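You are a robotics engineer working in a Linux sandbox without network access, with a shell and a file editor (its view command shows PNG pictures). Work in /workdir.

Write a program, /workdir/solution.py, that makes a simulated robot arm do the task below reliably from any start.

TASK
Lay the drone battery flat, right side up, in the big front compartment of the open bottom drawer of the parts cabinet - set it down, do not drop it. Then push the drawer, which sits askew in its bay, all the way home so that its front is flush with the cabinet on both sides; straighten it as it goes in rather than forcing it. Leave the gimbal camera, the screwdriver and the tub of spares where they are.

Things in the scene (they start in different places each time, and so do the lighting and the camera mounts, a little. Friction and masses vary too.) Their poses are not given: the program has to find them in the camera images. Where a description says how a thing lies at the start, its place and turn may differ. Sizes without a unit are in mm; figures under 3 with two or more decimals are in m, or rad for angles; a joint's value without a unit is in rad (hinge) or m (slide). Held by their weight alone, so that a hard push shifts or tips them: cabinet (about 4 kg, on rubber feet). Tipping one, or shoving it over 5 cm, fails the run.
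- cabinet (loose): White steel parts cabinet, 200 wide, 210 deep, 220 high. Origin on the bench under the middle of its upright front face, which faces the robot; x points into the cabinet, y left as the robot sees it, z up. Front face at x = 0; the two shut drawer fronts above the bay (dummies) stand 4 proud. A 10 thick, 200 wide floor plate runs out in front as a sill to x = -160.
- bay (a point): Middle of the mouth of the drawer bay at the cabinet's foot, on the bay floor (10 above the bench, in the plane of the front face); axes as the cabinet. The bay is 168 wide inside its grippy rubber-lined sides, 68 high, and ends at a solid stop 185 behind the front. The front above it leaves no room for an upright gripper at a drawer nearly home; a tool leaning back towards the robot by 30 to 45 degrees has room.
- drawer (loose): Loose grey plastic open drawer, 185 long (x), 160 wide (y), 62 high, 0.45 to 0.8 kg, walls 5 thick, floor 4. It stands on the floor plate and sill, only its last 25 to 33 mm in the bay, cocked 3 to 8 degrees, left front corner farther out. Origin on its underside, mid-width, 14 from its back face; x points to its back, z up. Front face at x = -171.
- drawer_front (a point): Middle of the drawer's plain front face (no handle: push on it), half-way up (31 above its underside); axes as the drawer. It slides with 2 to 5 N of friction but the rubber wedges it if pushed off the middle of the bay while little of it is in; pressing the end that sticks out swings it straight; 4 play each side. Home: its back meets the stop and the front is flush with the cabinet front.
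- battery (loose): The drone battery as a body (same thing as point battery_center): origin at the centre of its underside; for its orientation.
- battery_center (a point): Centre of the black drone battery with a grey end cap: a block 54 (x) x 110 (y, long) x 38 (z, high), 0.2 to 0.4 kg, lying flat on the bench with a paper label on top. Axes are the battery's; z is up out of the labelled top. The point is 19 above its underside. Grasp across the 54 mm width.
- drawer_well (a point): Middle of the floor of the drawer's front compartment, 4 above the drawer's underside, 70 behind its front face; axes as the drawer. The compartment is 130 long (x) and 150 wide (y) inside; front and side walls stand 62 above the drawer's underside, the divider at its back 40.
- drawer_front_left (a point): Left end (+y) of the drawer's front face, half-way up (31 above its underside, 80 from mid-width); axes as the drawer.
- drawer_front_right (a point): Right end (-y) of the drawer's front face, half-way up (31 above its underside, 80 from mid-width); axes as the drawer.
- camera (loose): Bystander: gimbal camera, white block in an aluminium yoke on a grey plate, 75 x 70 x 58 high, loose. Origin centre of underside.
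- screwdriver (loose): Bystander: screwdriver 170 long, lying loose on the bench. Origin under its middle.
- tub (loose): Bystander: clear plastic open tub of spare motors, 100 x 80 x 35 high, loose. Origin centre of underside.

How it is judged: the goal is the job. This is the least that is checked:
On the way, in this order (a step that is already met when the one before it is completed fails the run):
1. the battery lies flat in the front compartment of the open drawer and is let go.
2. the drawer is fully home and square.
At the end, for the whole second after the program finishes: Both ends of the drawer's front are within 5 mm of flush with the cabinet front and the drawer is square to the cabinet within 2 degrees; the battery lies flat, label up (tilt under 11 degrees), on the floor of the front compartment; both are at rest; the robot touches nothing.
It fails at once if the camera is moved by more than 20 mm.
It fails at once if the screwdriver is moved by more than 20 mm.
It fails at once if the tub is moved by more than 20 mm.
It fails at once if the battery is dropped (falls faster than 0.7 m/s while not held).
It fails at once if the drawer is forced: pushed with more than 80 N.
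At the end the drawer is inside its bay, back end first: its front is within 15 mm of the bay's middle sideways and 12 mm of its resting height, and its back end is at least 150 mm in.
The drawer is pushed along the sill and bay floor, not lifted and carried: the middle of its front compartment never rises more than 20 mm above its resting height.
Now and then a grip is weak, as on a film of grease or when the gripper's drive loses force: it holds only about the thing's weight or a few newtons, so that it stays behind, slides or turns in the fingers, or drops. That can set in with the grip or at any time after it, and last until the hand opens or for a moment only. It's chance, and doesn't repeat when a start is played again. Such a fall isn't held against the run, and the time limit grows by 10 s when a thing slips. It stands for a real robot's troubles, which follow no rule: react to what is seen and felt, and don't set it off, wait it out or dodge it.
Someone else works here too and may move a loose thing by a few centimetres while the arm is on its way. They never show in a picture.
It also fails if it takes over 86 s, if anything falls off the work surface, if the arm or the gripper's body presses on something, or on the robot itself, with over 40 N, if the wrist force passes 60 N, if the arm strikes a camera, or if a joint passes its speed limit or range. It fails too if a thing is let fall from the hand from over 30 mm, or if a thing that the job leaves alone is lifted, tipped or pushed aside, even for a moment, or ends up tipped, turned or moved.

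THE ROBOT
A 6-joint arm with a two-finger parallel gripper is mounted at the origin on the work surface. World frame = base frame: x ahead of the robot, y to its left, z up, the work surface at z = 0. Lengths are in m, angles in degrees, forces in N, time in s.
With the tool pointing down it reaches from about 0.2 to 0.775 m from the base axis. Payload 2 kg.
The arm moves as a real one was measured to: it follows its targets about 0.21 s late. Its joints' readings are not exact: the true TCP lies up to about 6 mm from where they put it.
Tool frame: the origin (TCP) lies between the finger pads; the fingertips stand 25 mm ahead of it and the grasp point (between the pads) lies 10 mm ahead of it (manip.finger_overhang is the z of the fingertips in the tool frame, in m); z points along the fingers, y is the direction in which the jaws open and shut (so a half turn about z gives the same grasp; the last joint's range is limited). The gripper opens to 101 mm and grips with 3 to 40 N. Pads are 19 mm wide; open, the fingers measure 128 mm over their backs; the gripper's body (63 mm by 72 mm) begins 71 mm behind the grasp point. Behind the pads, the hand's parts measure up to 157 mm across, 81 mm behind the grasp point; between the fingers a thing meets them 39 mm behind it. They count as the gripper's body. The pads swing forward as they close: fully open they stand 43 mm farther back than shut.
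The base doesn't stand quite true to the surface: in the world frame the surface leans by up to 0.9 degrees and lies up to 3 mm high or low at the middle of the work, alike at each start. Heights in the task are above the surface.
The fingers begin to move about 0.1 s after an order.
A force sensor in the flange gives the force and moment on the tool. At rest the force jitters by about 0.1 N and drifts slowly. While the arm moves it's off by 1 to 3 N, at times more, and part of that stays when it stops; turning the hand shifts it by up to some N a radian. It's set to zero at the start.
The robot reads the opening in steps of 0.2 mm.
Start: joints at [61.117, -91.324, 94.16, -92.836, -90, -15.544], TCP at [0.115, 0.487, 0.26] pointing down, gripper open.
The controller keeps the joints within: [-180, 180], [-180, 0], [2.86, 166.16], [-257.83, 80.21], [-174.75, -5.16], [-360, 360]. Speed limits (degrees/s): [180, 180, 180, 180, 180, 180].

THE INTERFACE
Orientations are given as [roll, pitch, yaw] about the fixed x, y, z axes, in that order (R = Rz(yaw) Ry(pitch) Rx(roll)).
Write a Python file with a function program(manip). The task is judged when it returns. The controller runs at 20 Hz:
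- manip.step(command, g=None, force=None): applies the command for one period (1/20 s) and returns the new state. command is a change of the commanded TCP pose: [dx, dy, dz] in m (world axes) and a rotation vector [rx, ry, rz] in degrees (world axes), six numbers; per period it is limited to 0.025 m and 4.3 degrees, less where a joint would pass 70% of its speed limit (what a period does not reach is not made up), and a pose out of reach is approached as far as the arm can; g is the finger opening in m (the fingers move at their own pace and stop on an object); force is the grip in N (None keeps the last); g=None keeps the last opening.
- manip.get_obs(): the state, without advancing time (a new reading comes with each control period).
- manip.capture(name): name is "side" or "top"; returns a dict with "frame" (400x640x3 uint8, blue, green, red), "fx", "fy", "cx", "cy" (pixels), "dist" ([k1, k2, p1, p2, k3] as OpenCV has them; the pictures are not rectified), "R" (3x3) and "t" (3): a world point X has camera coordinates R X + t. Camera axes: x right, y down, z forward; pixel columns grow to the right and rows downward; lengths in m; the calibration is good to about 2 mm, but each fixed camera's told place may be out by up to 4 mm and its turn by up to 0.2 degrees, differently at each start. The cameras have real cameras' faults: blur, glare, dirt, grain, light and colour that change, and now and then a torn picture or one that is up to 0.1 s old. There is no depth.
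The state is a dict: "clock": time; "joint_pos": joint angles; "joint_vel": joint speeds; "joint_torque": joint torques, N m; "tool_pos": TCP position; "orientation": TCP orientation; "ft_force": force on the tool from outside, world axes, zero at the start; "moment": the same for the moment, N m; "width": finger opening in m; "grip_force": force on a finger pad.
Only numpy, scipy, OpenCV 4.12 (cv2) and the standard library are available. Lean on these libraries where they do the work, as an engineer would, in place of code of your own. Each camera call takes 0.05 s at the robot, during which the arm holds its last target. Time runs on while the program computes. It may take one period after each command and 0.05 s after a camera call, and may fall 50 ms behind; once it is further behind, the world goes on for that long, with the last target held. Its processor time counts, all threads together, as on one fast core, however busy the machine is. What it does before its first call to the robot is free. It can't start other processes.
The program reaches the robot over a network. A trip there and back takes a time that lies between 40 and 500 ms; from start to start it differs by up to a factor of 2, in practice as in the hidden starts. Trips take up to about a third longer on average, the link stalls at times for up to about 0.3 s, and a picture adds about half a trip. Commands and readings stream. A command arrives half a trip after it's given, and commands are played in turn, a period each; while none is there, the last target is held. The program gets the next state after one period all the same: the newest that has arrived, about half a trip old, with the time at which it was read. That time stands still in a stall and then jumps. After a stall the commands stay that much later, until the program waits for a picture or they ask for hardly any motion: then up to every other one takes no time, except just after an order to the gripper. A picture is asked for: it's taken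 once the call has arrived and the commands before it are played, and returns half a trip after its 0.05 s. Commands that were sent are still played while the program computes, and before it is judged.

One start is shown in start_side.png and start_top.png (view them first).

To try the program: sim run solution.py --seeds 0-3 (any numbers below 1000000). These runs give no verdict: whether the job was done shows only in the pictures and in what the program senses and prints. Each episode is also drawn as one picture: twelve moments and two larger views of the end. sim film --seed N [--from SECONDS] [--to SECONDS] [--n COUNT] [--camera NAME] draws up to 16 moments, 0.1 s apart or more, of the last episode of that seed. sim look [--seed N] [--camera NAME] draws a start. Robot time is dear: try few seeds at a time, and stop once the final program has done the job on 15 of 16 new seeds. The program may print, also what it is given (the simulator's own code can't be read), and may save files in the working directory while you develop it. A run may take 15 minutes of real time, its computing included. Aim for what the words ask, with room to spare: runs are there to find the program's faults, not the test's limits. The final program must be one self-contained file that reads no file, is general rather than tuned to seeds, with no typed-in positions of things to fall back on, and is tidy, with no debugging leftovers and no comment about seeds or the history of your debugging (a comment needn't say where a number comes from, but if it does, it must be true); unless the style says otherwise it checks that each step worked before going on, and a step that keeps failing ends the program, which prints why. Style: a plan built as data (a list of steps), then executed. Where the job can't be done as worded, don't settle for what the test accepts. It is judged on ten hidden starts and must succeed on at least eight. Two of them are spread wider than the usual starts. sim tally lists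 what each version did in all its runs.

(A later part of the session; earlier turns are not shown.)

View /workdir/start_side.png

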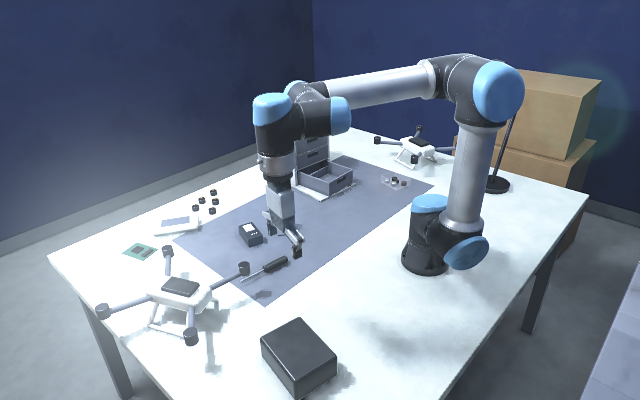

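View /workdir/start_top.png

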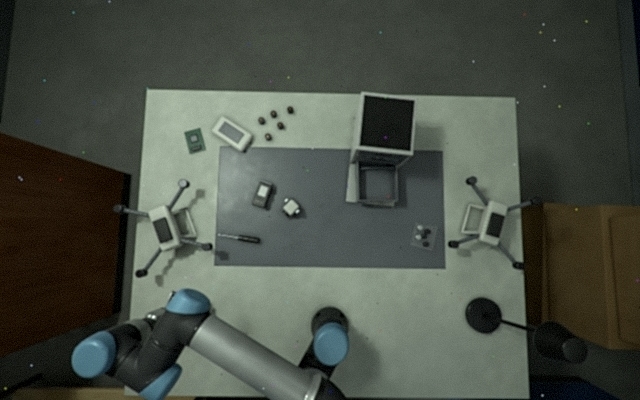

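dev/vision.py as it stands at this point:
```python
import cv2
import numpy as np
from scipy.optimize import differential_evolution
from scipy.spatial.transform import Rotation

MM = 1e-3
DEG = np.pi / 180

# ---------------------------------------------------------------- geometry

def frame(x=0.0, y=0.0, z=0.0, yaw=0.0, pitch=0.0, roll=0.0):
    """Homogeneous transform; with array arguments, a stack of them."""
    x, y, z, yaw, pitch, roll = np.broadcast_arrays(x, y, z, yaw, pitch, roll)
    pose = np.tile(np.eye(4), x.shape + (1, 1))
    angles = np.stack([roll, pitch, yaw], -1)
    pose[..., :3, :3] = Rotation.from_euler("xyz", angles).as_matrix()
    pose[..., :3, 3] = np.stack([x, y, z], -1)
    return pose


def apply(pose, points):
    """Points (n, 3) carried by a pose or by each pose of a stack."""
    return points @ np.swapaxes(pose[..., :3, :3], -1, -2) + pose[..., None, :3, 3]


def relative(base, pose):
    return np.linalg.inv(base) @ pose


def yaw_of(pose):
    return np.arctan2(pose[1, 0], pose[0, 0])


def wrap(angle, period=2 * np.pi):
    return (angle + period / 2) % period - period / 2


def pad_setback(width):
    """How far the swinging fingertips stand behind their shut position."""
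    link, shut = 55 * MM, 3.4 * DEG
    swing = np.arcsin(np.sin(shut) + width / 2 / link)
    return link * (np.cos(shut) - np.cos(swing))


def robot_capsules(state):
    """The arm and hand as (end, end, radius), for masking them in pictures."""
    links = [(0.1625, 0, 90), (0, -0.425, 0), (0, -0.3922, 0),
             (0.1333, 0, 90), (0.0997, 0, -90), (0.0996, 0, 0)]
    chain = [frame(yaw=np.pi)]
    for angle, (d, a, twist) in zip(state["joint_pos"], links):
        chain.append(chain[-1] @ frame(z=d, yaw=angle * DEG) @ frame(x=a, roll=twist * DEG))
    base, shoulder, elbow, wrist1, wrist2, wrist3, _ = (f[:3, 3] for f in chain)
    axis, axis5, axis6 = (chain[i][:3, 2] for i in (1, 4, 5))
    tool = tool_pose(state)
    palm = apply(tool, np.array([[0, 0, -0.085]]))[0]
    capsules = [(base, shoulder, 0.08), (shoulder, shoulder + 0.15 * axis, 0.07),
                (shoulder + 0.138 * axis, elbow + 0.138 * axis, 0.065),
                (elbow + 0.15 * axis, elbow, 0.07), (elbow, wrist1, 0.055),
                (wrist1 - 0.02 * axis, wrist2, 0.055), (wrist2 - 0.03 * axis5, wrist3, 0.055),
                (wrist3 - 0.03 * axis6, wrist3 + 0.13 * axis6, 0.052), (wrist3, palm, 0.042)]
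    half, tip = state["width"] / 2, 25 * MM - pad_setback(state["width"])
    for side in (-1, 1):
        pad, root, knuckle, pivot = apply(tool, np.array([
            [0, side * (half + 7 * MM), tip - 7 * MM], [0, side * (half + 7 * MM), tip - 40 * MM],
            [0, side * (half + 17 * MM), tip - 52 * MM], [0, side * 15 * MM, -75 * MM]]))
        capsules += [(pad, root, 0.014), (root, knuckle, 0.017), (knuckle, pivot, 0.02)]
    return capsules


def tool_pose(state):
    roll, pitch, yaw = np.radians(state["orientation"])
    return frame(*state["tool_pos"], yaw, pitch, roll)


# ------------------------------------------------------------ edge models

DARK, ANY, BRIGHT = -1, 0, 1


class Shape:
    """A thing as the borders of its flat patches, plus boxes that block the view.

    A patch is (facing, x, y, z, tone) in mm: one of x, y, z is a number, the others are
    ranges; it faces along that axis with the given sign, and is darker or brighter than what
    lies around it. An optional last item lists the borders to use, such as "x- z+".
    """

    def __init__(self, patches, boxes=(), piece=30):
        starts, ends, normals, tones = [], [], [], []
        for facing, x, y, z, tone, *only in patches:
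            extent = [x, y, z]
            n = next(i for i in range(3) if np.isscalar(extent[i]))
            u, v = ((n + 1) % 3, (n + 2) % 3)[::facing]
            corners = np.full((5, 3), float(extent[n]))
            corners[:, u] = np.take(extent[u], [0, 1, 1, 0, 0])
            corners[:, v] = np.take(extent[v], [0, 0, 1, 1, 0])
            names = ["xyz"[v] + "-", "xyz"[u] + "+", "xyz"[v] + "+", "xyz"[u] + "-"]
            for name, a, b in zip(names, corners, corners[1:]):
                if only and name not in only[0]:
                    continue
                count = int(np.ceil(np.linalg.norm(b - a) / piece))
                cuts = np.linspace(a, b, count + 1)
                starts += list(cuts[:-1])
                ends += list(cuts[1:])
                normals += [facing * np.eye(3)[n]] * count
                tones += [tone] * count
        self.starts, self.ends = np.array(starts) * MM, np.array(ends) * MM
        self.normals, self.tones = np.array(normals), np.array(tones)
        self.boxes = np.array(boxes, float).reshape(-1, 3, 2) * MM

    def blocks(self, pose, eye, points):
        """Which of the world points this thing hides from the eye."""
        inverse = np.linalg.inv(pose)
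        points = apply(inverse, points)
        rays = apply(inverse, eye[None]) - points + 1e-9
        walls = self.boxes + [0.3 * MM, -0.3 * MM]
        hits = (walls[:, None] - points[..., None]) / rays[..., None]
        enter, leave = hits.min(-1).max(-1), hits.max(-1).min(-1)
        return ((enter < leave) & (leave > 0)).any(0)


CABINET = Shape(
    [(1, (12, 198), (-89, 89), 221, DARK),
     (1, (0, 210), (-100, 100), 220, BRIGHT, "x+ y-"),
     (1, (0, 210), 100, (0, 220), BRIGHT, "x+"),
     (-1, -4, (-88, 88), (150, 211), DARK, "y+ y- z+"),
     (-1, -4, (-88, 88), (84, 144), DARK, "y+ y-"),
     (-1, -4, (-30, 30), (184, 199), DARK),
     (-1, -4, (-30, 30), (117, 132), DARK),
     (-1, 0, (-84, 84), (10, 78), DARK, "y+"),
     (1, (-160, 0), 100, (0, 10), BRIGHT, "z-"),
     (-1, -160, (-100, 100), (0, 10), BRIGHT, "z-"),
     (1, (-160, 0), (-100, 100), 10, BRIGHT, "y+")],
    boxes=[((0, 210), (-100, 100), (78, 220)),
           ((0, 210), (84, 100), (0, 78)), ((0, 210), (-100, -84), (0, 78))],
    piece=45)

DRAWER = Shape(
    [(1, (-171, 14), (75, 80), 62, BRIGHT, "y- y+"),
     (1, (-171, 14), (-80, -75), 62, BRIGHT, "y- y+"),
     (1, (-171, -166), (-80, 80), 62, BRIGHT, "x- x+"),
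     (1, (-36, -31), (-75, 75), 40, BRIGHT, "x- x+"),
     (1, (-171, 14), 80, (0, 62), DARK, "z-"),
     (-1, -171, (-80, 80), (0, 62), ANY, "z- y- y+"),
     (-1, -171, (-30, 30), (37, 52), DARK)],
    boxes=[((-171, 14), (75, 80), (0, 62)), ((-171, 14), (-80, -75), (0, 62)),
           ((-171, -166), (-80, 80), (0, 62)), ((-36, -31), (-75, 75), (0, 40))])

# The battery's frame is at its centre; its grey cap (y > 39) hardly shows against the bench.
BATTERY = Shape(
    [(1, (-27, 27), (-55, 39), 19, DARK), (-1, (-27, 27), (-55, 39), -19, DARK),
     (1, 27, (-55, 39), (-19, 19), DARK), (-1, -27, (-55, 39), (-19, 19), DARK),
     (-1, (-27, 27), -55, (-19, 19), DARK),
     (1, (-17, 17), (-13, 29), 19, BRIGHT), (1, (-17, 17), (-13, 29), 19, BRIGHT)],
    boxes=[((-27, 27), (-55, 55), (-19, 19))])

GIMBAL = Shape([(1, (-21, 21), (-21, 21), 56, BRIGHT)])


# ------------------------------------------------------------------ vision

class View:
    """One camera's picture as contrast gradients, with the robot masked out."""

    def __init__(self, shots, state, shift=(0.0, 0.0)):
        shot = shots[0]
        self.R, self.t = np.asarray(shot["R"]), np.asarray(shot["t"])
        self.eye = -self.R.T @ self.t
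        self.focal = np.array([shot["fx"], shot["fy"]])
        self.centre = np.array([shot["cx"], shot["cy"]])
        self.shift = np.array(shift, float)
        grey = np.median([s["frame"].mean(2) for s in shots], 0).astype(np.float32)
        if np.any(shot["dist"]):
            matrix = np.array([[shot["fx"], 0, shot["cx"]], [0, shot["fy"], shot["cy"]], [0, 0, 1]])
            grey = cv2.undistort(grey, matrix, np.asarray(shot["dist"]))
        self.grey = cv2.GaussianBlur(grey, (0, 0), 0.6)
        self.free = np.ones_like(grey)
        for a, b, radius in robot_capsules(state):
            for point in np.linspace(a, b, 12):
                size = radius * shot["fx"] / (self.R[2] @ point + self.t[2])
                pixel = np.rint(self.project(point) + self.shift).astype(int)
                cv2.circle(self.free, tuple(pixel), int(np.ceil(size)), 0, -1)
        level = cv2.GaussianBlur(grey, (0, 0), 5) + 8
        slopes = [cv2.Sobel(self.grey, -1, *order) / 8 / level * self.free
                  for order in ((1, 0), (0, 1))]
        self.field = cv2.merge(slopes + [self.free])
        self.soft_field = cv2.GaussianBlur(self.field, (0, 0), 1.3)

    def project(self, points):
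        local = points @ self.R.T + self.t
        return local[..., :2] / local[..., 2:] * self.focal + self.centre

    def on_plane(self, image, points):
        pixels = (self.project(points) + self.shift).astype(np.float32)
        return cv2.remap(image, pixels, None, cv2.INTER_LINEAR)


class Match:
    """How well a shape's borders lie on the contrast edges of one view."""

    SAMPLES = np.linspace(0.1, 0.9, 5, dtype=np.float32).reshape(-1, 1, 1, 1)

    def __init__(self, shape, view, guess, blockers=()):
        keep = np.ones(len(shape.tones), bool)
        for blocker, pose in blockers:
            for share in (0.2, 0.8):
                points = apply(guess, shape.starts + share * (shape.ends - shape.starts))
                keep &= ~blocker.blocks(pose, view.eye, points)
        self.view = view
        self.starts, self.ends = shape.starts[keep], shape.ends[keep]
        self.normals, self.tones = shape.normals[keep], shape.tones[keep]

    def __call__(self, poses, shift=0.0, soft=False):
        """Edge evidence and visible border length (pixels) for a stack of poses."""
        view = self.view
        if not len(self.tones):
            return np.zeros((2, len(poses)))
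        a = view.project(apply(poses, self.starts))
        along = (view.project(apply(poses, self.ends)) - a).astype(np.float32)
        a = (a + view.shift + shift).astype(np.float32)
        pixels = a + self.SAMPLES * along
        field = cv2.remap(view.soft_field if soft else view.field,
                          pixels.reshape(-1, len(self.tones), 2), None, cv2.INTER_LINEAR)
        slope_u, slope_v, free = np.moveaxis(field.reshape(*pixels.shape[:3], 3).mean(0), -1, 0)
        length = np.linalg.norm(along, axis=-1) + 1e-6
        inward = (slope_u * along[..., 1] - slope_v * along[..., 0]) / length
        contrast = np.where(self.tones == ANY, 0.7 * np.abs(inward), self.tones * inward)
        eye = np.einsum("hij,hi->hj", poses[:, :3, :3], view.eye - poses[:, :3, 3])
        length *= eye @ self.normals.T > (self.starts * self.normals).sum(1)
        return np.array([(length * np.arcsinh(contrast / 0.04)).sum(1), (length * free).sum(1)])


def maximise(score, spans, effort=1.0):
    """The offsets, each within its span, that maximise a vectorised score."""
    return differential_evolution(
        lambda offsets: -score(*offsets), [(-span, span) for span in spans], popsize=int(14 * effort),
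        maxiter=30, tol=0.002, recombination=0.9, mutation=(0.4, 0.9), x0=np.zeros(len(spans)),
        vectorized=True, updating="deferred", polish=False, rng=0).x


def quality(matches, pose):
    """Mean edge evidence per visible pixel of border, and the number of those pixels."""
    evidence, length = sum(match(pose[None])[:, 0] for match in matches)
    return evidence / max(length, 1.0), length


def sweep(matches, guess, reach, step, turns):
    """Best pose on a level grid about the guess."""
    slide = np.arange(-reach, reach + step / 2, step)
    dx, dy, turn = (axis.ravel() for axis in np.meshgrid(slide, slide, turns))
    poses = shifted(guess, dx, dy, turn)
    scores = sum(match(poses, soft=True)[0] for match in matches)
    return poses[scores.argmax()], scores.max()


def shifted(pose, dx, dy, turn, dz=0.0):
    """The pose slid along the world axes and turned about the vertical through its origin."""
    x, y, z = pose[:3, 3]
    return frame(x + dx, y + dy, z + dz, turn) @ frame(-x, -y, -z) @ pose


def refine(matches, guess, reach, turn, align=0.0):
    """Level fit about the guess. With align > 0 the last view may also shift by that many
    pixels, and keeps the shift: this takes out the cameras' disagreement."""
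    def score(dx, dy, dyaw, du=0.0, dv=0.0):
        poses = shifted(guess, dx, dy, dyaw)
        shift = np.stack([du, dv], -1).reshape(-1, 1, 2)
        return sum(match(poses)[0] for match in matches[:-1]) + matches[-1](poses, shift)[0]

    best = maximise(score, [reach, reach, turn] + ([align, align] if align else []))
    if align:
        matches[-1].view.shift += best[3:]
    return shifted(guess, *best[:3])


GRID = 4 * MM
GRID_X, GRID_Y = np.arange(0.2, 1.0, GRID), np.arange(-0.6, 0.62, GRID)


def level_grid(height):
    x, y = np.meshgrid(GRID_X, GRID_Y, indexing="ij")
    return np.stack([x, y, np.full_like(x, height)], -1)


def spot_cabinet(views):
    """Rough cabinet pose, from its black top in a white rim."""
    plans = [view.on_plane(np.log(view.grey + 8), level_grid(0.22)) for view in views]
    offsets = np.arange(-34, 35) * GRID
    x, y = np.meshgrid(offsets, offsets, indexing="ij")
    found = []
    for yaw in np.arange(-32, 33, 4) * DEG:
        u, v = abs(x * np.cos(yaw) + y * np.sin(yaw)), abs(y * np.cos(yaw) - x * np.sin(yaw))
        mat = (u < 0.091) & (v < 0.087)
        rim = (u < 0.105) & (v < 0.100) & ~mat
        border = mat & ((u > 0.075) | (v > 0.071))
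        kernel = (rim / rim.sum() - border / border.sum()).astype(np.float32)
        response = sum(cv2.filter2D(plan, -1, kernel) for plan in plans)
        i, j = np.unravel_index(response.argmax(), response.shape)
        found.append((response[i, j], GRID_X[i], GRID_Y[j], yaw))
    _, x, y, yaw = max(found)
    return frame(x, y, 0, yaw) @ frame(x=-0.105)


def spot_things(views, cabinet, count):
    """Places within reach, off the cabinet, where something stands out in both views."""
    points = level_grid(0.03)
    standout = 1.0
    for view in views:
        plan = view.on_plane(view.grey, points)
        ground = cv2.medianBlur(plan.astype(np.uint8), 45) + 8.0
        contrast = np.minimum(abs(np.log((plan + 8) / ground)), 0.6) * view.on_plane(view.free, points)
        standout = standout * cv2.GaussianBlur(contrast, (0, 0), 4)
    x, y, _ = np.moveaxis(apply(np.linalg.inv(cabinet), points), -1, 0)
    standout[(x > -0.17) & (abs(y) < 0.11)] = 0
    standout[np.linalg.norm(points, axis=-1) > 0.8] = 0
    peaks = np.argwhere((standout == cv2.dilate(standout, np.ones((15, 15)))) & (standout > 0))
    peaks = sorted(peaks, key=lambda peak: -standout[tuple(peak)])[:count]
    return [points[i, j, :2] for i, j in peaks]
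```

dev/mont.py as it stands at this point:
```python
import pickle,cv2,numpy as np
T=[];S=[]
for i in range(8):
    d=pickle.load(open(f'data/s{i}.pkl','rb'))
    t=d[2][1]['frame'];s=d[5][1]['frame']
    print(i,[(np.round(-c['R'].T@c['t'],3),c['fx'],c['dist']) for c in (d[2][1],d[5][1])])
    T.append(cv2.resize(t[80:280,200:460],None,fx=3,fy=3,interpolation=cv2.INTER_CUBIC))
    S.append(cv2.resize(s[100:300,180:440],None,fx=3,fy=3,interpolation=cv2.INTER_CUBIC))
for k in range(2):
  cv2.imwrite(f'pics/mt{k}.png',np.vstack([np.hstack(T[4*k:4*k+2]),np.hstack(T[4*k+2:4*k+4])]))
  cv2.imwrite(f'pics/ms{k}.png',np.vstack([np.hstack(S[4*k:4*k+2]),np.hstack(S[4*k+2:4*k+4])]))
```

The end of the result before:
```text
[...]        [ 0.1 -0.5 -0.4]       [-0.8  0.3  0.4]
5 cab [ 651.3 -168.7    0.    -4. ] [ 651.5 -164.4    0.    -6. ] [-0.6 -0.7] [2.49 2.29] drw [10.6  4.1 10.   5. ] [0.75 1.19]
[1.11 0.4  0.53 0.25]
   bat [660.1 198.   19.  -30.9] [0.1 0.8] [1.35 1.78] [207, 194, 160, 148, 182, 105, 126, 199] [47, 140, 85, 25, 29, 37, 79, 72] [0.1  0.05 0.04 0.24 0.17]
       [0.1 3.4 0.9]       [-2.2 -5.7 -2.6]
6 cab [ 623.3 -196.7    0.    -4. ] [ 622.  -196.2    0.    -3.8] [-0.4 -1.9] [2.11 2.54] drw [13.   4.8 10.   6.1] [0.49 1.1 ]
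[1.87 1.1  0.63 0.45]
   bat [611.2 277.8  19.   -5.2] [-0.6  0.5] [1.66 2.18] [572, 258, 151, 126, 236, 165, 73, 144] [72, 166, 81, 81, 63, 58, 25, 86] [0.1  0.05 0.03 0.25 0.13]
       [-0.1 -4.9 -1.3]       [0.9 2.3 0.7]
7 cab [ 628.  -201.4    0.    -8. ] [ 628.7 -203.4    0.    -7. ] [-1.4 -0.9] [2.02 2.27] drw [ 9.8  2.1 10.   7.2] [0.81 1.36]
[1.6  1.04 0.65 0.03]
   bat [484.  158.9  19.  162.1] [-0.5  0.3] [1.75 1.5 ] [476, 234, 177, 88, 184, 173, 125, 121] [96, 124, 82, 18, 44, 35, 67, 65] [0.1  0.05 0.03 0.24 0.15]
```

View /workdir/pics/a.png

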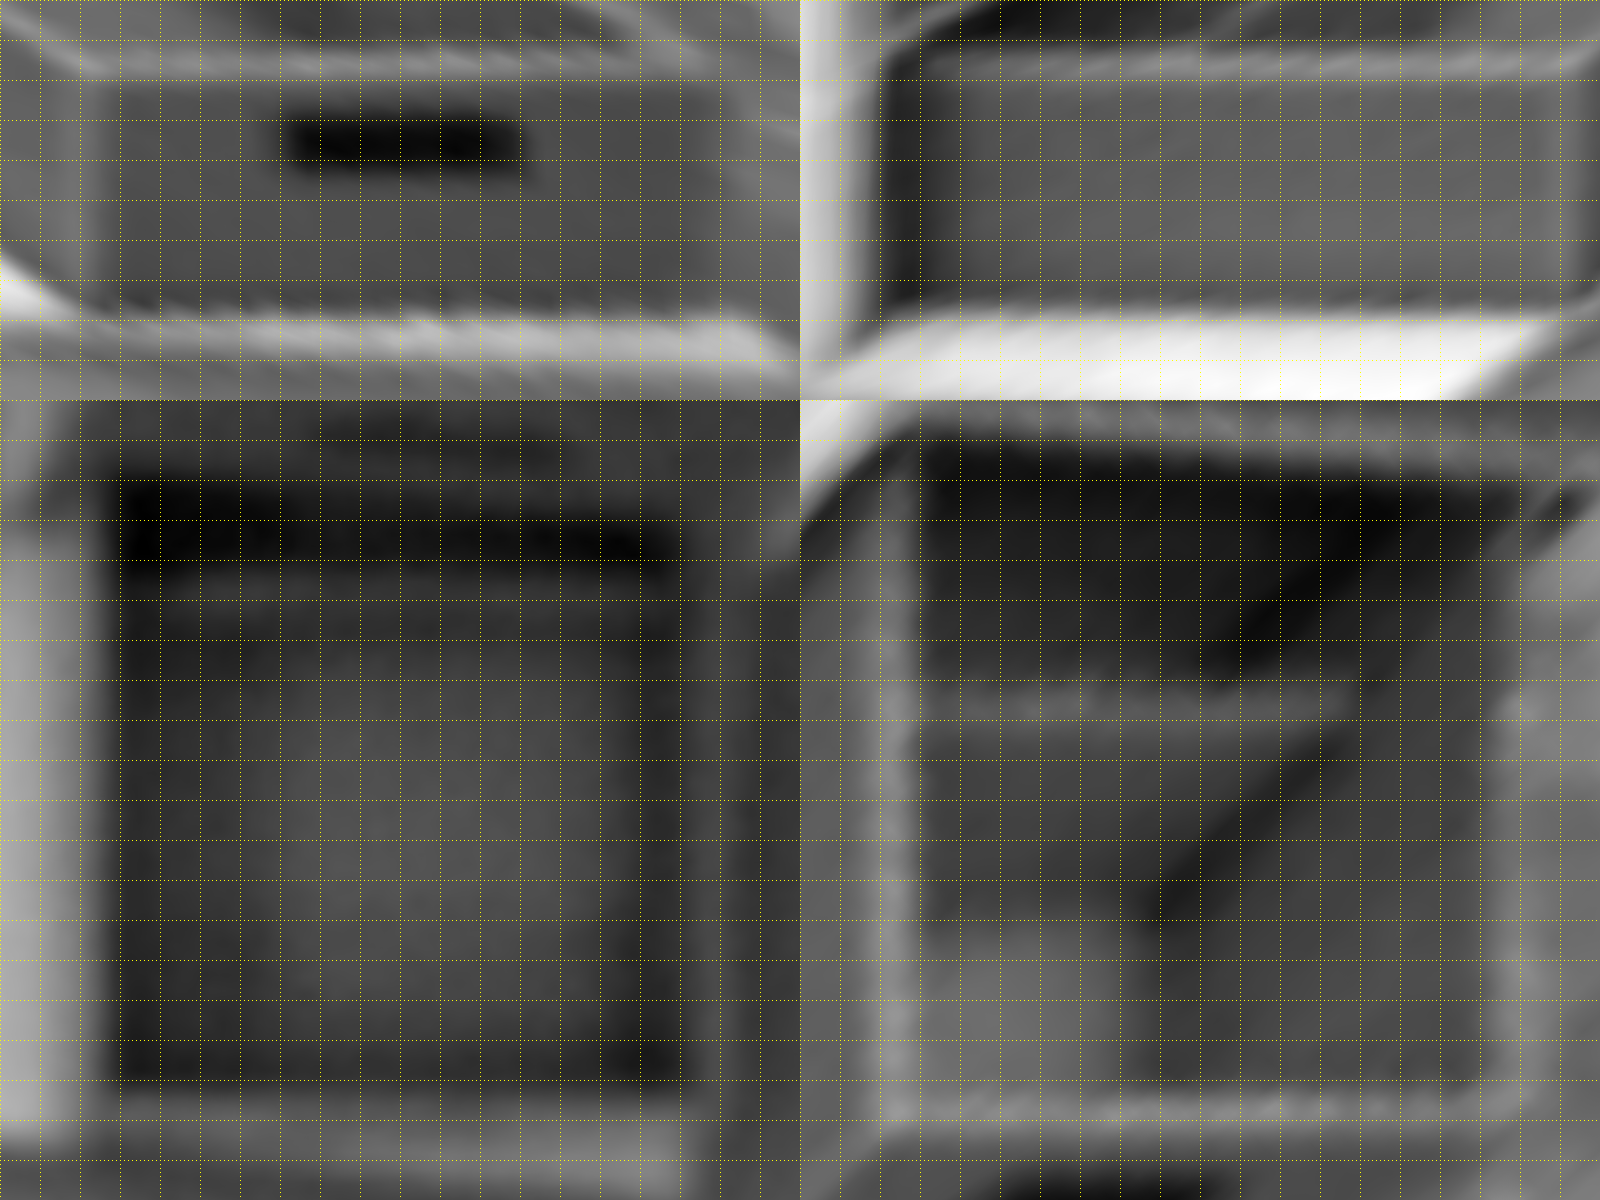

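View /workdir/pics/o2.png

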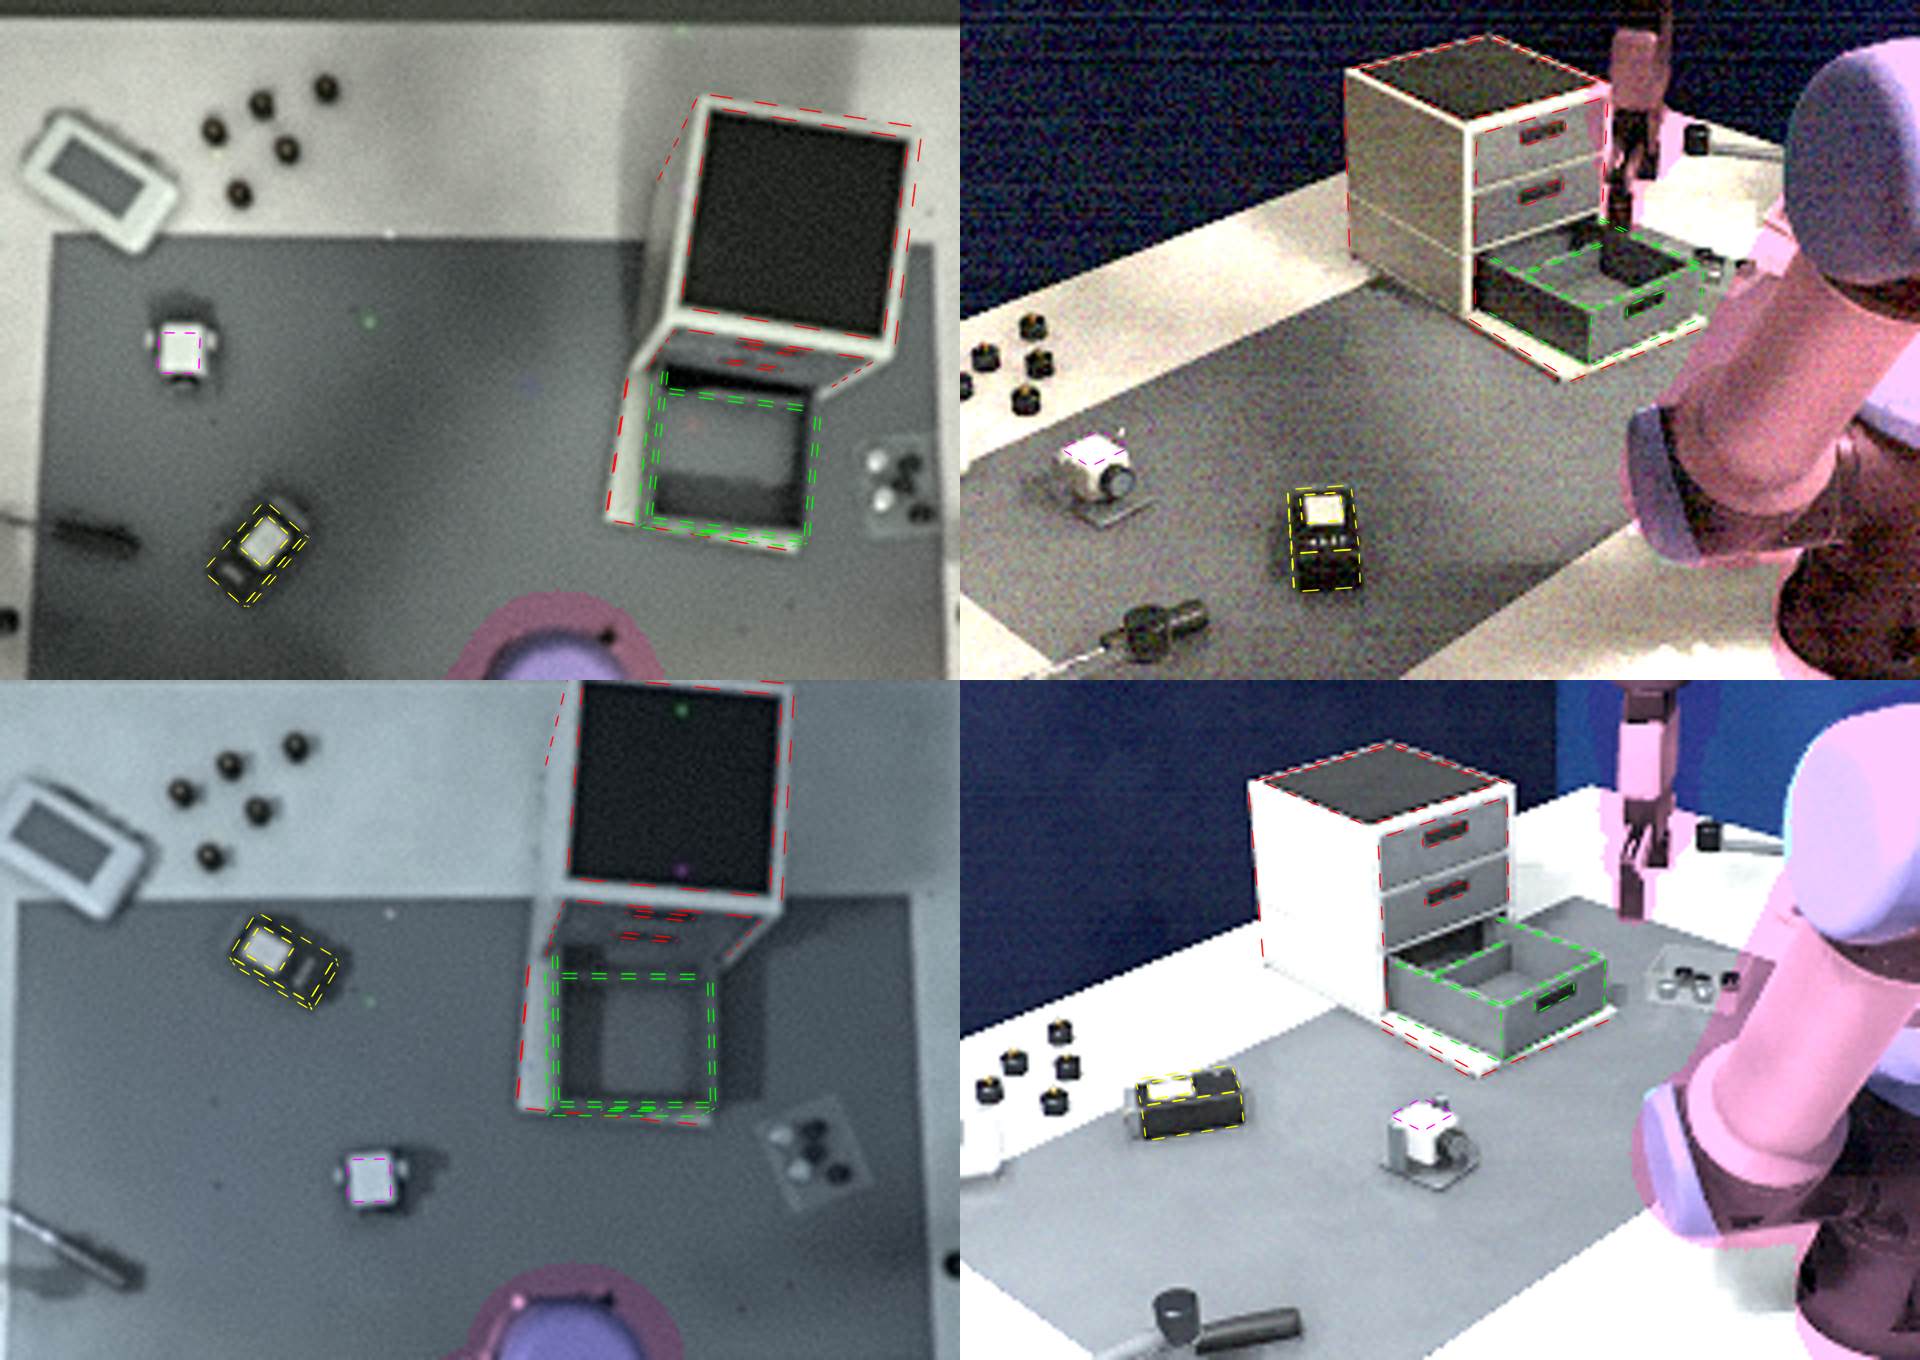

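```bash
cd /workdir; python3 - <<'E'
s=open('dev/vision.py').read()
s=s[:s.index("GRID = 4 * MM")]
s=s.replace('import cv2\n','''"""Lay the drone battery in the open drawer of the parts cabinet, then push the drawer home.

Things are found by fitting their edges to both cameras' pictures. The job is the list PLAN at
the end of the file: each step checks its own result and names the step to go back to.
"""
from collections import Counter, namedtuple

import cv2
''',1)
s+='''def relocate(matches, guess, reach, turn):
    """Level fit of a thing that is probably where it was, but may have been moved."""
    moved, _ = sweep(matches, guess, reach, 6 * MM, np.linspace(-turn, turn, 7))
    fits = [refine(matches, start, 7 * MM, turn / 3) for start in (guess, moved)]
    return max(fits, key=lambda pose: evidence(matches, pose))


def spot(views, height, bright, dark, yaws, count=1, allowed=None):
    """Rough poses of a level pattern at a given height, best first.

    bright and dark say, for arrays of x and y in mm, which parts of the pattern are so.
    """
    cell = 4
    axes = np.arange(200, 1000, cell), np.arange(-640, 640, cell), [height / MM]
    points = np.stack(np.meshgrid(*axes, indexing="ij"), -1)[:, :, 0] * MM
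    plan = sum(view.on_plane(np.log(view.grey + 8), points) for view in views)
    x, y = np.mgrid[-36:37, -36:37] * cell
    responses = []
    for yaw in yaws:
        u, v = x * np.cos(yaw) + y * np.sin(yaw), y * np.cos(yaw) - x * np.sin(yaw)
        light = bright(u, v)
        shade = dark(u, v) & ~light
        responses.append(cv2.filter2D(plan, -1, light / light.sum() - shade / shade.sum()))
    best, turn = np.max(responses, 0), np.argmax(responses, 0)
    peaks = best == cv2.dilate(best, np.ones((13, 13)))
    for view in views:
        peaks &= view.on_plane(view.free, points) > 0.5
    if allowed:
        peaks &= allowed(points)
    order = np.argsort(-best[peaks])[:count]
    return [frame(*point[:2], 0, yaws[i]) for point, i in zip(points[peaks][order], turn[peaks][order])]


def rectangle(half_x, half_y, centre_y=0):
    return lambda x, y: (abs(x) <= half_x) & (abs(y - centre_y) <= half_y)


def border(half_x, half_y, width, centre_y=0):
    outer = rectangle(half_x + width, half_y + width, centre_y)
    inner = rectangle(half_x, half_y, centre_y)
    return lambda x, y: outer(x, y) & ~inner(x, y)


class StepFailed(Exception):
    """A step did not do what it should; the message says why."""


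def require(condition, reason):
    if not condition:
        raise StepFailed(reason)


class Scene:
    """What is known of the things on the bench, kept up to date from pairs of views."""

    def __init__(self):
        self.cabinet = self.battery = self.gimbal = None
        self.drawer_in_cabinet = frame(15 * MM, 0, SILL, 5.5 * DEG)
        self.side_shift = np.zeros(2)

    @property
    def drawer(self):
        return self.cabinet @ self.drawer_in_cabinet

    @property
    def drawer_front(self):
        """Middle of the drawer's front face, in the cabinet's frame."""
        return self.drawer_in_cabinet @ frame(x=DRAWER_FRONT)

    def matches(self, shape, views, guess):
        blockers = [(CABINET, self.cabinet), (DRAWER, self.drawer)]
        return [Match(shape, view, guess, blockers) for view in views]

    def find_cabinet(self, views):
        tops = spot(views, 0.22, border(91, 87, 13), border(75, 71, 16), np.arange(-36, 37, 4) * DEG)
        require(tops, "the cabinet is not in sight")
        self.cabinet = tops[0] @ frame(x=-0.105)
        for reach, turn, align in ((12 * MM, 4 * DEG, 4), (3 * MM, DEG, 1)):
            matches = self.matches(CABINET, views, self.cabinet)
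            self.cabinet = refine(matches, self.cabinet, reach, turn, align)
        self.side_shift = views[-1].shift.copy()
        print("DBG cab", P(self.cabinet), self.side_shift, quality(matches, self.cabinet))
        require(quality(matches, self.cabinet)[0] > 1.2, "the cabinet is not in sight")

    def track_cabinet(self, views):
        matches = self.matches(CABINET, views, self.cabinet)
        pose = refine(matches, self.cabinet, 5 * MM, 1.5 * DEG)
        if quality(matches, pose)[0] < 1.8:
            pose = relocate(matches, pose, 54 * MM, 12 * DEG)
        print("DBG cab", P(pose), [quality([m], pose) for m in matches])
        require(quality(matches, pose)[0] > 1.2, "lost sight of the cabinet")
        self.cabinet = pose

    def track_drawer(self, views, depth, reach):
        """Fit the drawer with its front within reach of x = depth and its back in the bay."""
        def placed(dx, front_y, back_y):
            yaw = np.arcsin((back_y - front_y) / DRAWER_LENGTH)
            return frame(depth + dx, front_y, SILL, yaw) @ frame(x=-DRAWER_FRONT)

        def score(dx, front_y, back_y):
            poses = self.cabinet @ placed(dx, front_y, back_y)
            return sum(match(poses)[0] for match in matches) - 2 * (back_y / MM) ** 2

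        self.drawer_in_cabinet = placed(0, self.drawer_front[1, 3], 0)
        matches = self.matches(DRAWER, views, self.drawer)
        swing = min(36 * MM, 8 * MM * DRAWER_LENGTH / (DRAWER_LENGTH + min(depth, 0)))
        self.drawer_in_cabinet = placed(*maximise(score, [reach, swing, 4 * MM], effort=3))
        print("DBG drw", P(self.drawer_front), [quality([m], self.drawer) for m in matches])
        require(quality(matches, self.drawer)[0] > 0.45, "the drawer is not where it should be")

    def find_battery(self, views):
        def in_reach(points):
            x, y, _ = np.moveaxis(apply(np.linalg.inv(self.cabinet), points), -1, 0)
            return (np.linalg.norm(points, axis=-1) < 0.82) & ((x < -0.02) | (abs(y) > 0.11))

        fits = []
        for rough in spot(views, 38 * MM, rectangle(15, 19, 8), rectangle(27, 47, -8),
                          np.arange(0, 360, 15) * DEG, 4, in_reach):
            rough = rough @ frame(z=19 * MM)
            matches = self.matches(BATTERY, views, rough)
            for guess in (rough, rough @ frame(y=16 * MM, yaw=np.pi)):
                pose = refine(matches, guess, 9 * MM, 18 * DEG)
                fits.append((evidence(matches, pose), pose, matches))
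        require(fits, "the battery is not in sight")
        _, pose, matches = max(fits, key=lambda fit: fit[0])
        self.battery = refine(matches, pose, 4 * MM, 4 * DEG, align=1.5)
        self.battery_shift = views[-1].shift.copy()
        print("DBG bat", P(self.battery), [int(f[0]) for f in fits], [quality([m], self.battery) for m in matches])
        require(quality(matches, self.battery)[0] > 1.1, "the battery is not in sight")

    def find_gimbal(self, views):
        """The gimbal camera, if it stands near enough to the battery to matter."""
        def nearby(points):
            distance = np.linalg.norm((points - self.battery[:3, 3])[..., :2], axis=-1)
            return (distance > 0.055) & (distance < 0.2)

        matches = [Match(GIMBAL, view, None) for view in views]
        fits = [refine(matches, rough, 8 * MM, 20 * DEG) for rough in spot(
            views, 56 * MM, rectangle(18, 18), border(24, 24, 12), np.arange(0, 90, 15) * DEG, 2, nearby)]
        fits = [pose for pose in fits if quality(matches, pose)[0] > 1.1]
        self.gimbal = max(fits, key=lambda pose: evidence(matches, pose), default=None)
        print("DBG gimbal", [(P(p), quality(matches, p)) for p in fits])


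# --------------------------------------------------------------------- arm

class Arm:
    """Smooth straight moves of the commanded tool pose, and the latest readings."""

    def __init__(self, manip):
        self.manip = manip
        self.state = manip.get_obs()
        self.pose = tool_pose(self.state)

    @property
    def force(self):
        return np.asarray(self.state["ft_force"])

    def step(self, pose, width=None, grip=None):
        turn = Rotation.from_matrix(pose[:3, :3] @ self.pose[:3, :3].T).as_rotvec(degrees=True)
        command = np.r_[pose[:3, 3] - self.pose[:3, 3], turn]
        self.state = self.manip.step(command, g=width, force=grip)
        self.pose = pose

    def wait(self, seconds, until=lambda: False):
        for _ in range(round(seconds / PERIOD)):
            if until():
                return True
            self.step(self.pose)
        return until()

    def move(self, goal, speed=0.3, watch=None):
        """Go straight to the goal, easing in and out; watch may raise to break off."""
        start = self.pose
        slide = goal[:3, 3] - start[:3, 3]
        turn = Rotation.from_matrix(goal[:3, :3] @ start[:3, :3].T).as_rotvec()
        cruise = max(np.linalg.norm(slide) / speed, np.linalg.norm(turn) / TURN_RATE)
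        ramp = np.hanning(9 if speed > 0.05 else 5)
        pace = np.convolve(np.ones(int(cruise / PERIOD) + 1), ramp[1:-1])
        for share in np.cumsum(pace) / pace.sum():
            pose = start.copy()
            pose[:3, :3] = Rotation.from_rotvec(share * turn).as_matrix() @ start[:3, :3]
            pose[:3, 3] += share * slide
            self.step(pose)
            if watch:
                watch()

    def rise(self, height, **options):
        """Go straight up until the TCP is at least that high."""
        if self.pose[2, 3] < height - MM:
            self.move(frame(z=height - self.pose[2, 3]) @ self.pose, **options)

    def settle(self):
        """Wait until the readings show the arm at its commanded pose."""
        def arrived():
            error = relative(self.pose, tool_pose(self.state))
            return (np.linalg.norm(error[:3, 3]) < 0.8 * MM
                    and Rotation.from_matrix(error[:3, :3]).magnitude() < 0.5 * DEG)

        if not self.wait(2.0, arrived):
            self.pose = tool_pose(self.state)
            raise StepFailed("the arm did not reach its pose")

    def tare(self):
        self.settle()
        readings = []
        for _ in range(4):
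            self.step(self.pose)
            readings.append(self.force)
        return np.mean(readings, 0)

    def creep(self, direction, distance, speed, touched):
        """Advance slowly until touched() or the distance is used up."""
        stride = frame(*(np.asarray(direction) * speed * PERIOD))
        for _ in range(round(distance / speed / PERIOD)):
            self.step(stride @ self.pose)
            if touched():
                return True
        return self.wait(0.6, touched)

    def open_to(self, width):
        self.step(self.pose, width, FIRM_GRIP)
        return self.wait(2.0, lambda: abs(self.state["width"] - width) < 2 * MM)

    def look(self, side_shift, repeats=1):
        shots = [[self.manip.capture(name) for _ in range(repeats)] for name in ("top", "side")]
        self.state = self.manip.get_obs()
        return [View(shots[0], self.state), View(shots[1], self.state, side_shift)]

    def nearest(self, pose):
        """The pose or its twin with the jaws swapped, whichever needs less turning."""
        twins = (pose, pose @ frame(yaw=np.pi))
        return max(twins, key=lambda twin: twin[:3, 1] @ self.pose[:3, 1])


# ------------------------------------------------------------------- steps

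def at_height(pose, height):
    return frame(z=height - pose[2, 3]) @ pose


class Job:
    def __init__(self, manip):
        self.arm = Arm(manip)
        self.scene = Scene()
        self.in_hand = None
        self.stowed = False

    def survey(self):
        arm, scene = self.arm, self.scene
        arm.step(arm.pose, OPEN, FIRM_GRIP)
        arm.move(arm.nearest(LOOKOUT), speed=0.4)
        arm.wait(0.15)
        views = arm.look(scene.side_shift)
        scene.find_cabinet(views)
        scene.track_drawer(views, scene.drawer_front[0, 3], 20 * MM)
        scene.find_battery(views)
        scene.find_gimbal(views)
        arm.settle()

    def grasp_pose(self):
        return self.arm.nearest(self.scene.battery @ GRASP)

    def reach(self):
        arm, scene = self.arm, self.scene
        for _ in range(3):
            aimed = scene.battery
            arm.move(at_height(self.grasp_pose(), HOVER), speed=0.35)
            arm.wait(0.15)
            views = arm.look(scene.battery_shift)
            matches = scene.matches(BATTERY, views, aimed)
            scene.battery = relocate(matches, aimed, 60 * MM, 30 * DEG)
            print("DBG hover", P(scene.battery), [quality([m], scene.battery) for m in matches])
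            require(quality(matches, scene.battery)[0] > 1.0, "lost sight of the battery")
            if np.linalg.norm(relative(aimed, scene.battery)[:3, 3]) < 8 * MM:
                return
        raise StepFailed("the battery keeps moving")

    def grip(self):
        arm = self.arm
        arm.move(self.grasp_pose(), speed=0.15)
        self.empty_force = arm.tare()
        arm.step(arm.pose, 0.0, FIRM_GRIP)
        arm.wait(2.0, lambda: arm.state["grip_force"] > 0.8 * FIRM_GRIP and arm.state["width"] < 0.06)
        arm.wait(0.15)
        print("DBG grip", arm.state["width"], arm.state["grip_force"], arm.force - self.empty_force)
        self.check_hold()
        self.in_hand = relative(arm.pose, self.scene.battery)

    def check_hold(self):
        require(abs(self.arm.state["width"] - BATTERY_WIDTH) < 5 * MM, "the battery is not between the fingers")

    def place_pose(self):
        well = self.scene.drawer @ frame(x=WELL_CENTRE + 4 * MM, z=DRAWER_FLOOR + 19 * MM)
        return self.arm.nearest(well @ GRASP)

    def carry(self):
        arm, scene = self.arm, self.scene
        arm.rise(CARRY, speed=0.15, watch=self.check_hold)
        staging = at_height(self.place_pose(), CARRY)
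        staging[:3, 3] -= 25 * MM * scene.cabinet[:3, 0]
        arm.move(staging, speed=0.22, watch=self.check_hold)
        arm.settle()
        views = arm.look(scene.side_shift)
        scene.track_cabinet(views)
        scene.track_drawer(views, scene.drawer_front[0, 3], 15 * MM)
        guess = arm.pose @ self.in_hand
        matches = scene.matches(BATTERY, views, guess)
        b = maximise(lambda x, y, z, a: sum(m(guess @ frame(x, y, z, roll=a))[0] for m in matches), [.004, .02, .02, .4], 2)
        print("DBG inhand", np.round(b * [1e3, 1e3, 1e3, 1 / DEG], 1), [quality([m], guess @ frame(*b[:3], roll=b[3])) for m in matches])

    def set_down(self):
        arm = self.arm
        place = self.place_pose()
        arm.move(at_height(place, CARRY), speed=0.15, watch=self.check_hold)
        arm.step(arm.pose, 0.0, LIGHT_GRIP)
        arm.move(frame(z=7 * MM) @ place, speed=0.12, watch=self.check_hold)
        hanging = arm.tare()
        touched = arm.creep([0, 0, -1], 16 * MM, 6 * MM, lambda: (arm.force - hanging)[2] > 3)
        print("DBG down", touched, (arm.state["tool_pos"] - place[:3, 3]) * 1e3, arm.state["grip_force"])
        require(touched, "the battery did not meet the drawer's floor")
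        require(arm.open_to(68 * MM), "the fingers did not open")
        arm.rise(CLEAR, speed=0.2)

    def pusher(self, x, y, z=PUSH_HEIGHT):
        """Tool pose that has the leading edge of the fingertips at this place in the cabinet's frame."""
        edge = frame(x=-9.5 * MM, z=pad_setback(PUSH_WIDTH) - 25 * MM)
        leaning = frame(x, y, z, pitch=-PUSH_LEAN, roll=np.pi)
        return self.arm.nearest(self.scene.cabinet @ leaning @ edge)

    def check_stowed(self):
        arm, scene = self.arm, self.scene
        x, y = scene.drawer_front[:2, 3]
        arm.step(arm.pose, PUSH_WIDTH)
        arm.move(self.pusher(x - 40 * MM, y, CLEAR - 10 * MM))
        arm.move(self.pusher(x - 30 * MM, y + 8 * MM), speed=0.2)
        views = arm.look(scene.side_shift)
        scene.track_cabinet(views)
        scene.track_drawer(views, x, 15 * MM)
        guess = scene.drawer @ frame(x=WELL_CENTRE, z=DRAWER_FLOOR + 19 * MM)
        matches = scene.matches(BATTERY, views, guess)
        fits = [relocate(matches, guess @ frame(yaw=a), 24 * MM, 15 * DEG) for a in (0, np.pi)]
        scene.battery = max(fits, key=lambda p: evidence(matches, p))
        print("DBG stowed", P(relative(guess, scene.battery)), [quality([m], scene.battery) for m in matches])

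    def straighten(self):
        arm, scene = self.arm, self.scene
        x, y = scene.drawer_front[:2, 3]
        lead = 56 * MM * np.sin(yaw_of(scene.drawer_front))
        arm.move(self.pusher(x - lead - 8 * MM, y + 8 * MM), speed=0.05)
        self.free_force = arm.tare()
        arm.move(self.pusher(x - lead, y + 8 * MM), speed=0.02, watch=self.check_push)
        arm.move(self.pusher(x + 35 * MM, 8 * MM), speed=0.02, watch=self.check_push)
        arm.settle()
        views = arm.look(scene.side_shift)
        scene.track_cabinet(views)
        scene.track_drawer(views, x + 35 * MM, 15 * MM)
        self.tip_error = scene.drawer_front[0, 3] - (x + 35 * MM)
        print("DBG tip error", self.tip_error)

    def push_force(self):
        return -self.scene.cabinet[:3, :3].T @ (self.arm.force - self.free_force)

    def check_push(self):
        require(np.linalg.norm(self.push_force()) < 16, "the drawer is binding")

    def push_home(self):
        arm, scene = self.arm, self.scene
        arm.move(self.pusher(-self.tip_error - 7 * MM, 8 * MM), speed=0.03, watch=self.check_push)
        arm.settle()
        f = self.push_force()
        hit = arm.creep(scene.cabinet[:3, 0], 16 * MM, 2 * MM, lambda: self.push_force()[0] > 12)
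        print("DBG home", hit, f, P(relative(self.pusher(0, 0), tool_pose(arm.state))))
        arm.move(self.pusher(-60 * MM, 0, 0.06), speed=0.1)
        arm.move(self.pusher(-150 * MM, 0, 0.12))
        views = arm.look(scene.side_shift)
        scene.track_cabinet(views)
        scene.track_drawer(views, -5 * MM, 15 * MM)


def P(p):
    return np.round([*p[:3, 3] * 1e3, yaw_of(p) / DEG], 1).tolist()


def program(manip):
    job = Job(manip)
    for f in (job.survey, job.reach, job.grip, job.carry, job.set_down, job.check_stowed, job.straighten, job.push_home):
        print(f.__name__, round(job.arm.state["clock"], 1))
        try:
            f()
        except StepFailed as e:
            print("failed", e)
            return
'''
s=s.replace('''def quality(matches, pose):''','''def evidence(matches, pose):
    return sum(match(pose[None])[0, 0] for match in matches)


def quality(matches, pose):''').replace('''    evidence, length = sum(match(pose[None])[:, 0] for match in matches)
    return evidence / max(length, 1.0), length''','''    total, length = sum(match(pose[None])[:, 0] for match in matches)
    return round(float(total / max(length, 1.0)), 2), int(length)''')
s=s.replace('''# ------------------------------------------------------------ edge models
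''','''PERIOD = 0.05
TURN_RATE = 70 * DEG
SILL = 10 * MM
DRAWER_LENGTH, DRAWER_FRONT, DRAWER_FLOOR, WELL_CENTRE = 185 * MM, -171 * MM, 4 * MM, -101 * MM
BATTERY_WIDTH = 54 * MM
OPEN = 101 * MM
FIRM_GRIP, LIGHT_GRIP = 35, 10
LOOKOUT = frame(0.26, -0.05, 0.31, 30 * DEG, roll=np.pi)
GRASP = frame(z=25 * MM - pad_setback(BATTERY_WIDTH), yaw=np.pi / 2, roll=np.pi)
HOVER, CARRY, CLEAR = 0.085, 0.135, 0.125
PUSH_WIDTH, PUSH_LEAN, PUSH_HEIGHT = 70 * MM, 36 * DEG, 47 * MM

# ------------------------------------------------------------ edge models
''')
open('solution.py','w').write(s)
E
cat > dev/rec_tail.py <<'E'


_program = program
def program(manip):
    import pickle
    class Rec:
        def __init__(s): s.log=[]; s.finger_overhang=manip.finger_overhang
        def get_obs(s):
            o=manip.get_obs(); s.log.append(('obs',o)); return o
        def step(s,c,g=None,force=None):
            o=manip.step(c,g=g,force=force); s.log.append(('step',o,np.array(c),g,force)); return o
        def capture(s,n):
            c=manip.capture(n); s.log.append(('cap',c,n)); return c
    r=Rec()
    try: _program(r)
    finally:
        k=[int(abs(x[1]['t'][0])*1e6) for x in r.log if x[0]=='cap'][0]
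        print('REC',k); pickle.dump(r.log,open('data/r_%d.pkl'%k,'wb'))
E
cat > dev/run.sh <<'E'
#!/bin/bash
# usage: run.sh seeds [extra-tail]
cd /workdir; cat solution.py $2 dev/rec_tail.py > dev/rec.py; sim run dev/rec.py --seeds $1 | tee data/last.txt
awk '/^seed [0-9]+:/{s=$2; sub(":","",s)} /REC/{print "mv data/r_"$2".pkl data/run"s".pkl"}' data/last.txt | sh
E
chmod +x dev/run.sh
cat > dev/tv2.py <<'E'
import sys,pickle,time;sys.path.insert(0,'.')
from solution import *
cv2.setNumThreads(1)
for i in range(8):
    d=pickle.load(open(f'data/s{i}.pkl','rb'));t0=time.process_time()
    vs=[View([d[2][1]],d[2][2]),View([d[5][1]],d[5][2])];s=Scene()
    s.find_cabinet(vs);s.track_drawer(vs,s.drawer_front[0,3],.02);s.find_battery(vs);s.find_gimbal(vs);print(i,time.process_time()-t0)
E
OMP_NUM_THREADS=1 python3 dev/tv2.py
```

```text
DBG cab [661.3, -63.2, 0.0, -10.5] [1.30219475 1.03885952] (2.6, 1074)
DBG drw [-155.8, -18.4, 10.0, 6.2] [(0.64, 379), (1.28, 349)]
DBG bat [675.2, 243.2, 19.0, -174.5] [691, 504, 276, 267, 128, 83, 26, 69] [(1.56, 198), (1.75, 229)]
DBG gimbal [([864.8, 209.5, 0.0, 15.8], (1.2, 73)), ([744.1, 296.3, 0.0, 63.0], (1.19, 74))]
0 0.5070761450000001
DBG cab [674.3, -126.9, 0.0, 5.7] [ 0.84225208 -0.67387918] (2.52, 1093)
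DBG drw [-158.8, -14.9, 10.0, 5.3] [(0.72, 409), (1.14, 318)]
DBG bat [477.1, 118.7, 19.0, 34.8] [700, 606, 267, 232, 134, 81, 231, 270] [(1.86, 195), (2.09, 162)]
DBG gimbal [([517.8, -58.6, 0.0, -1.9], (1.13, 74))]
1 0.471043581
DBG cab [653.8, -131.3, 0.0, -9.3] [-1.13109546 -1.0334959 ] (2.39, 1103)
DBG drw [-156.5, -10.0, 10.0, 3.7] [(0.92, 413), (1.17, 336)]
DBG bat [537.8, 399.5, 19.0, 44.4] [672, 598, 369, 259, 22, 111, 183, 167] [(1.57, 230), (1.79, 185)]
DBG gimbal [([464.4, 268.4, 0.0, 15.2], (2.3, 81))]
2 0.501620623
DBG cab [695.9, -109.8, 0.0, -0.9] [-0.25193899 -1.4336379 ] (2.41, 1109)
DBG drw [-161.5, -12.2, 10.0, 3.6] [(0.67, 417), (1.22, 330)]
DBG bat [504.6, 335.1, 19.0, -156.9] [531, 405, 303, 199, 54, 109, 233, 189] [(1.14, 196), (1.3, 245)]
DBG gimbal [([513.2, 203.8, 0.0, 38.5], (2.05, 76))]
3 0.469689531
DBG cab [566.6, -248.1, 0.0, -9.0] [-1.33816946  0.20156942] (2.29, 1063)
DBG drw [-160.0, -12.5, 10.0, 3.3] [(0.62, 417), (1.27, 327)]
DBG bat [388.3, 231.1, 19.0, -130.2] [763, 614, 255, 283, 246, 312, 47, 21] [(1.83, 197), (2.26, 185)]
DBG gimbal []
4 0.5171231600000001
DBG cab [651.2, -164.5, 0.0, -5.9] [-0.73252357 -0.76722588] (2.41, 1099)
DBG drw [-159.9, -10.2, 10.0, 4.0] [(0.75, 419), (1.17, 331)]
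DBG bat [660.1, 200.3, 19.0, -30.7] [630, 506, 243, 204, 73, 64, 167, 110] [(1.4, 226), (1.78, 191)]
DBG gimbal []
5 0.46204890600000015
DBG cab [622.0, -196.3, 0.0, -4.0] [-0.43859249 -1.92144099] (2.31, 1106)
DBG drw [-159.0, -12.4, 10.0, 3.9] [(0.42, 417), (1.13, 333)]
DBG bat [611.1, 277.6, 19.0, -5.7] [808, 654, 238, 234, 250, 268, 63, 72] [(1.66, 227), (2.18, 203)]
DBG gimbal [([445.2, 237.4, 0.0, 34.6], (2.36, 80)), ([740.1, 305.6, 0.0, 10.1], (1.14, 77))]
6 0.4489217139999999
DBG cab [629.0, -203.4, 0.0, -6.9] [-1.42188536 -0.84417962] (2.13, 1110)
DBG drw [-160.1, -19.0, 10.0, 6.3] [(0.83, 420), (1.3, 331)]
DBG bat [479.7, 158.3, 19.0, -156.6] [500, 380, 303, 231, 44, 27, 99, 65] [(1.22, 197), (1.18, 222)]
DBG gimbal []
7 0.5064154350000001
```

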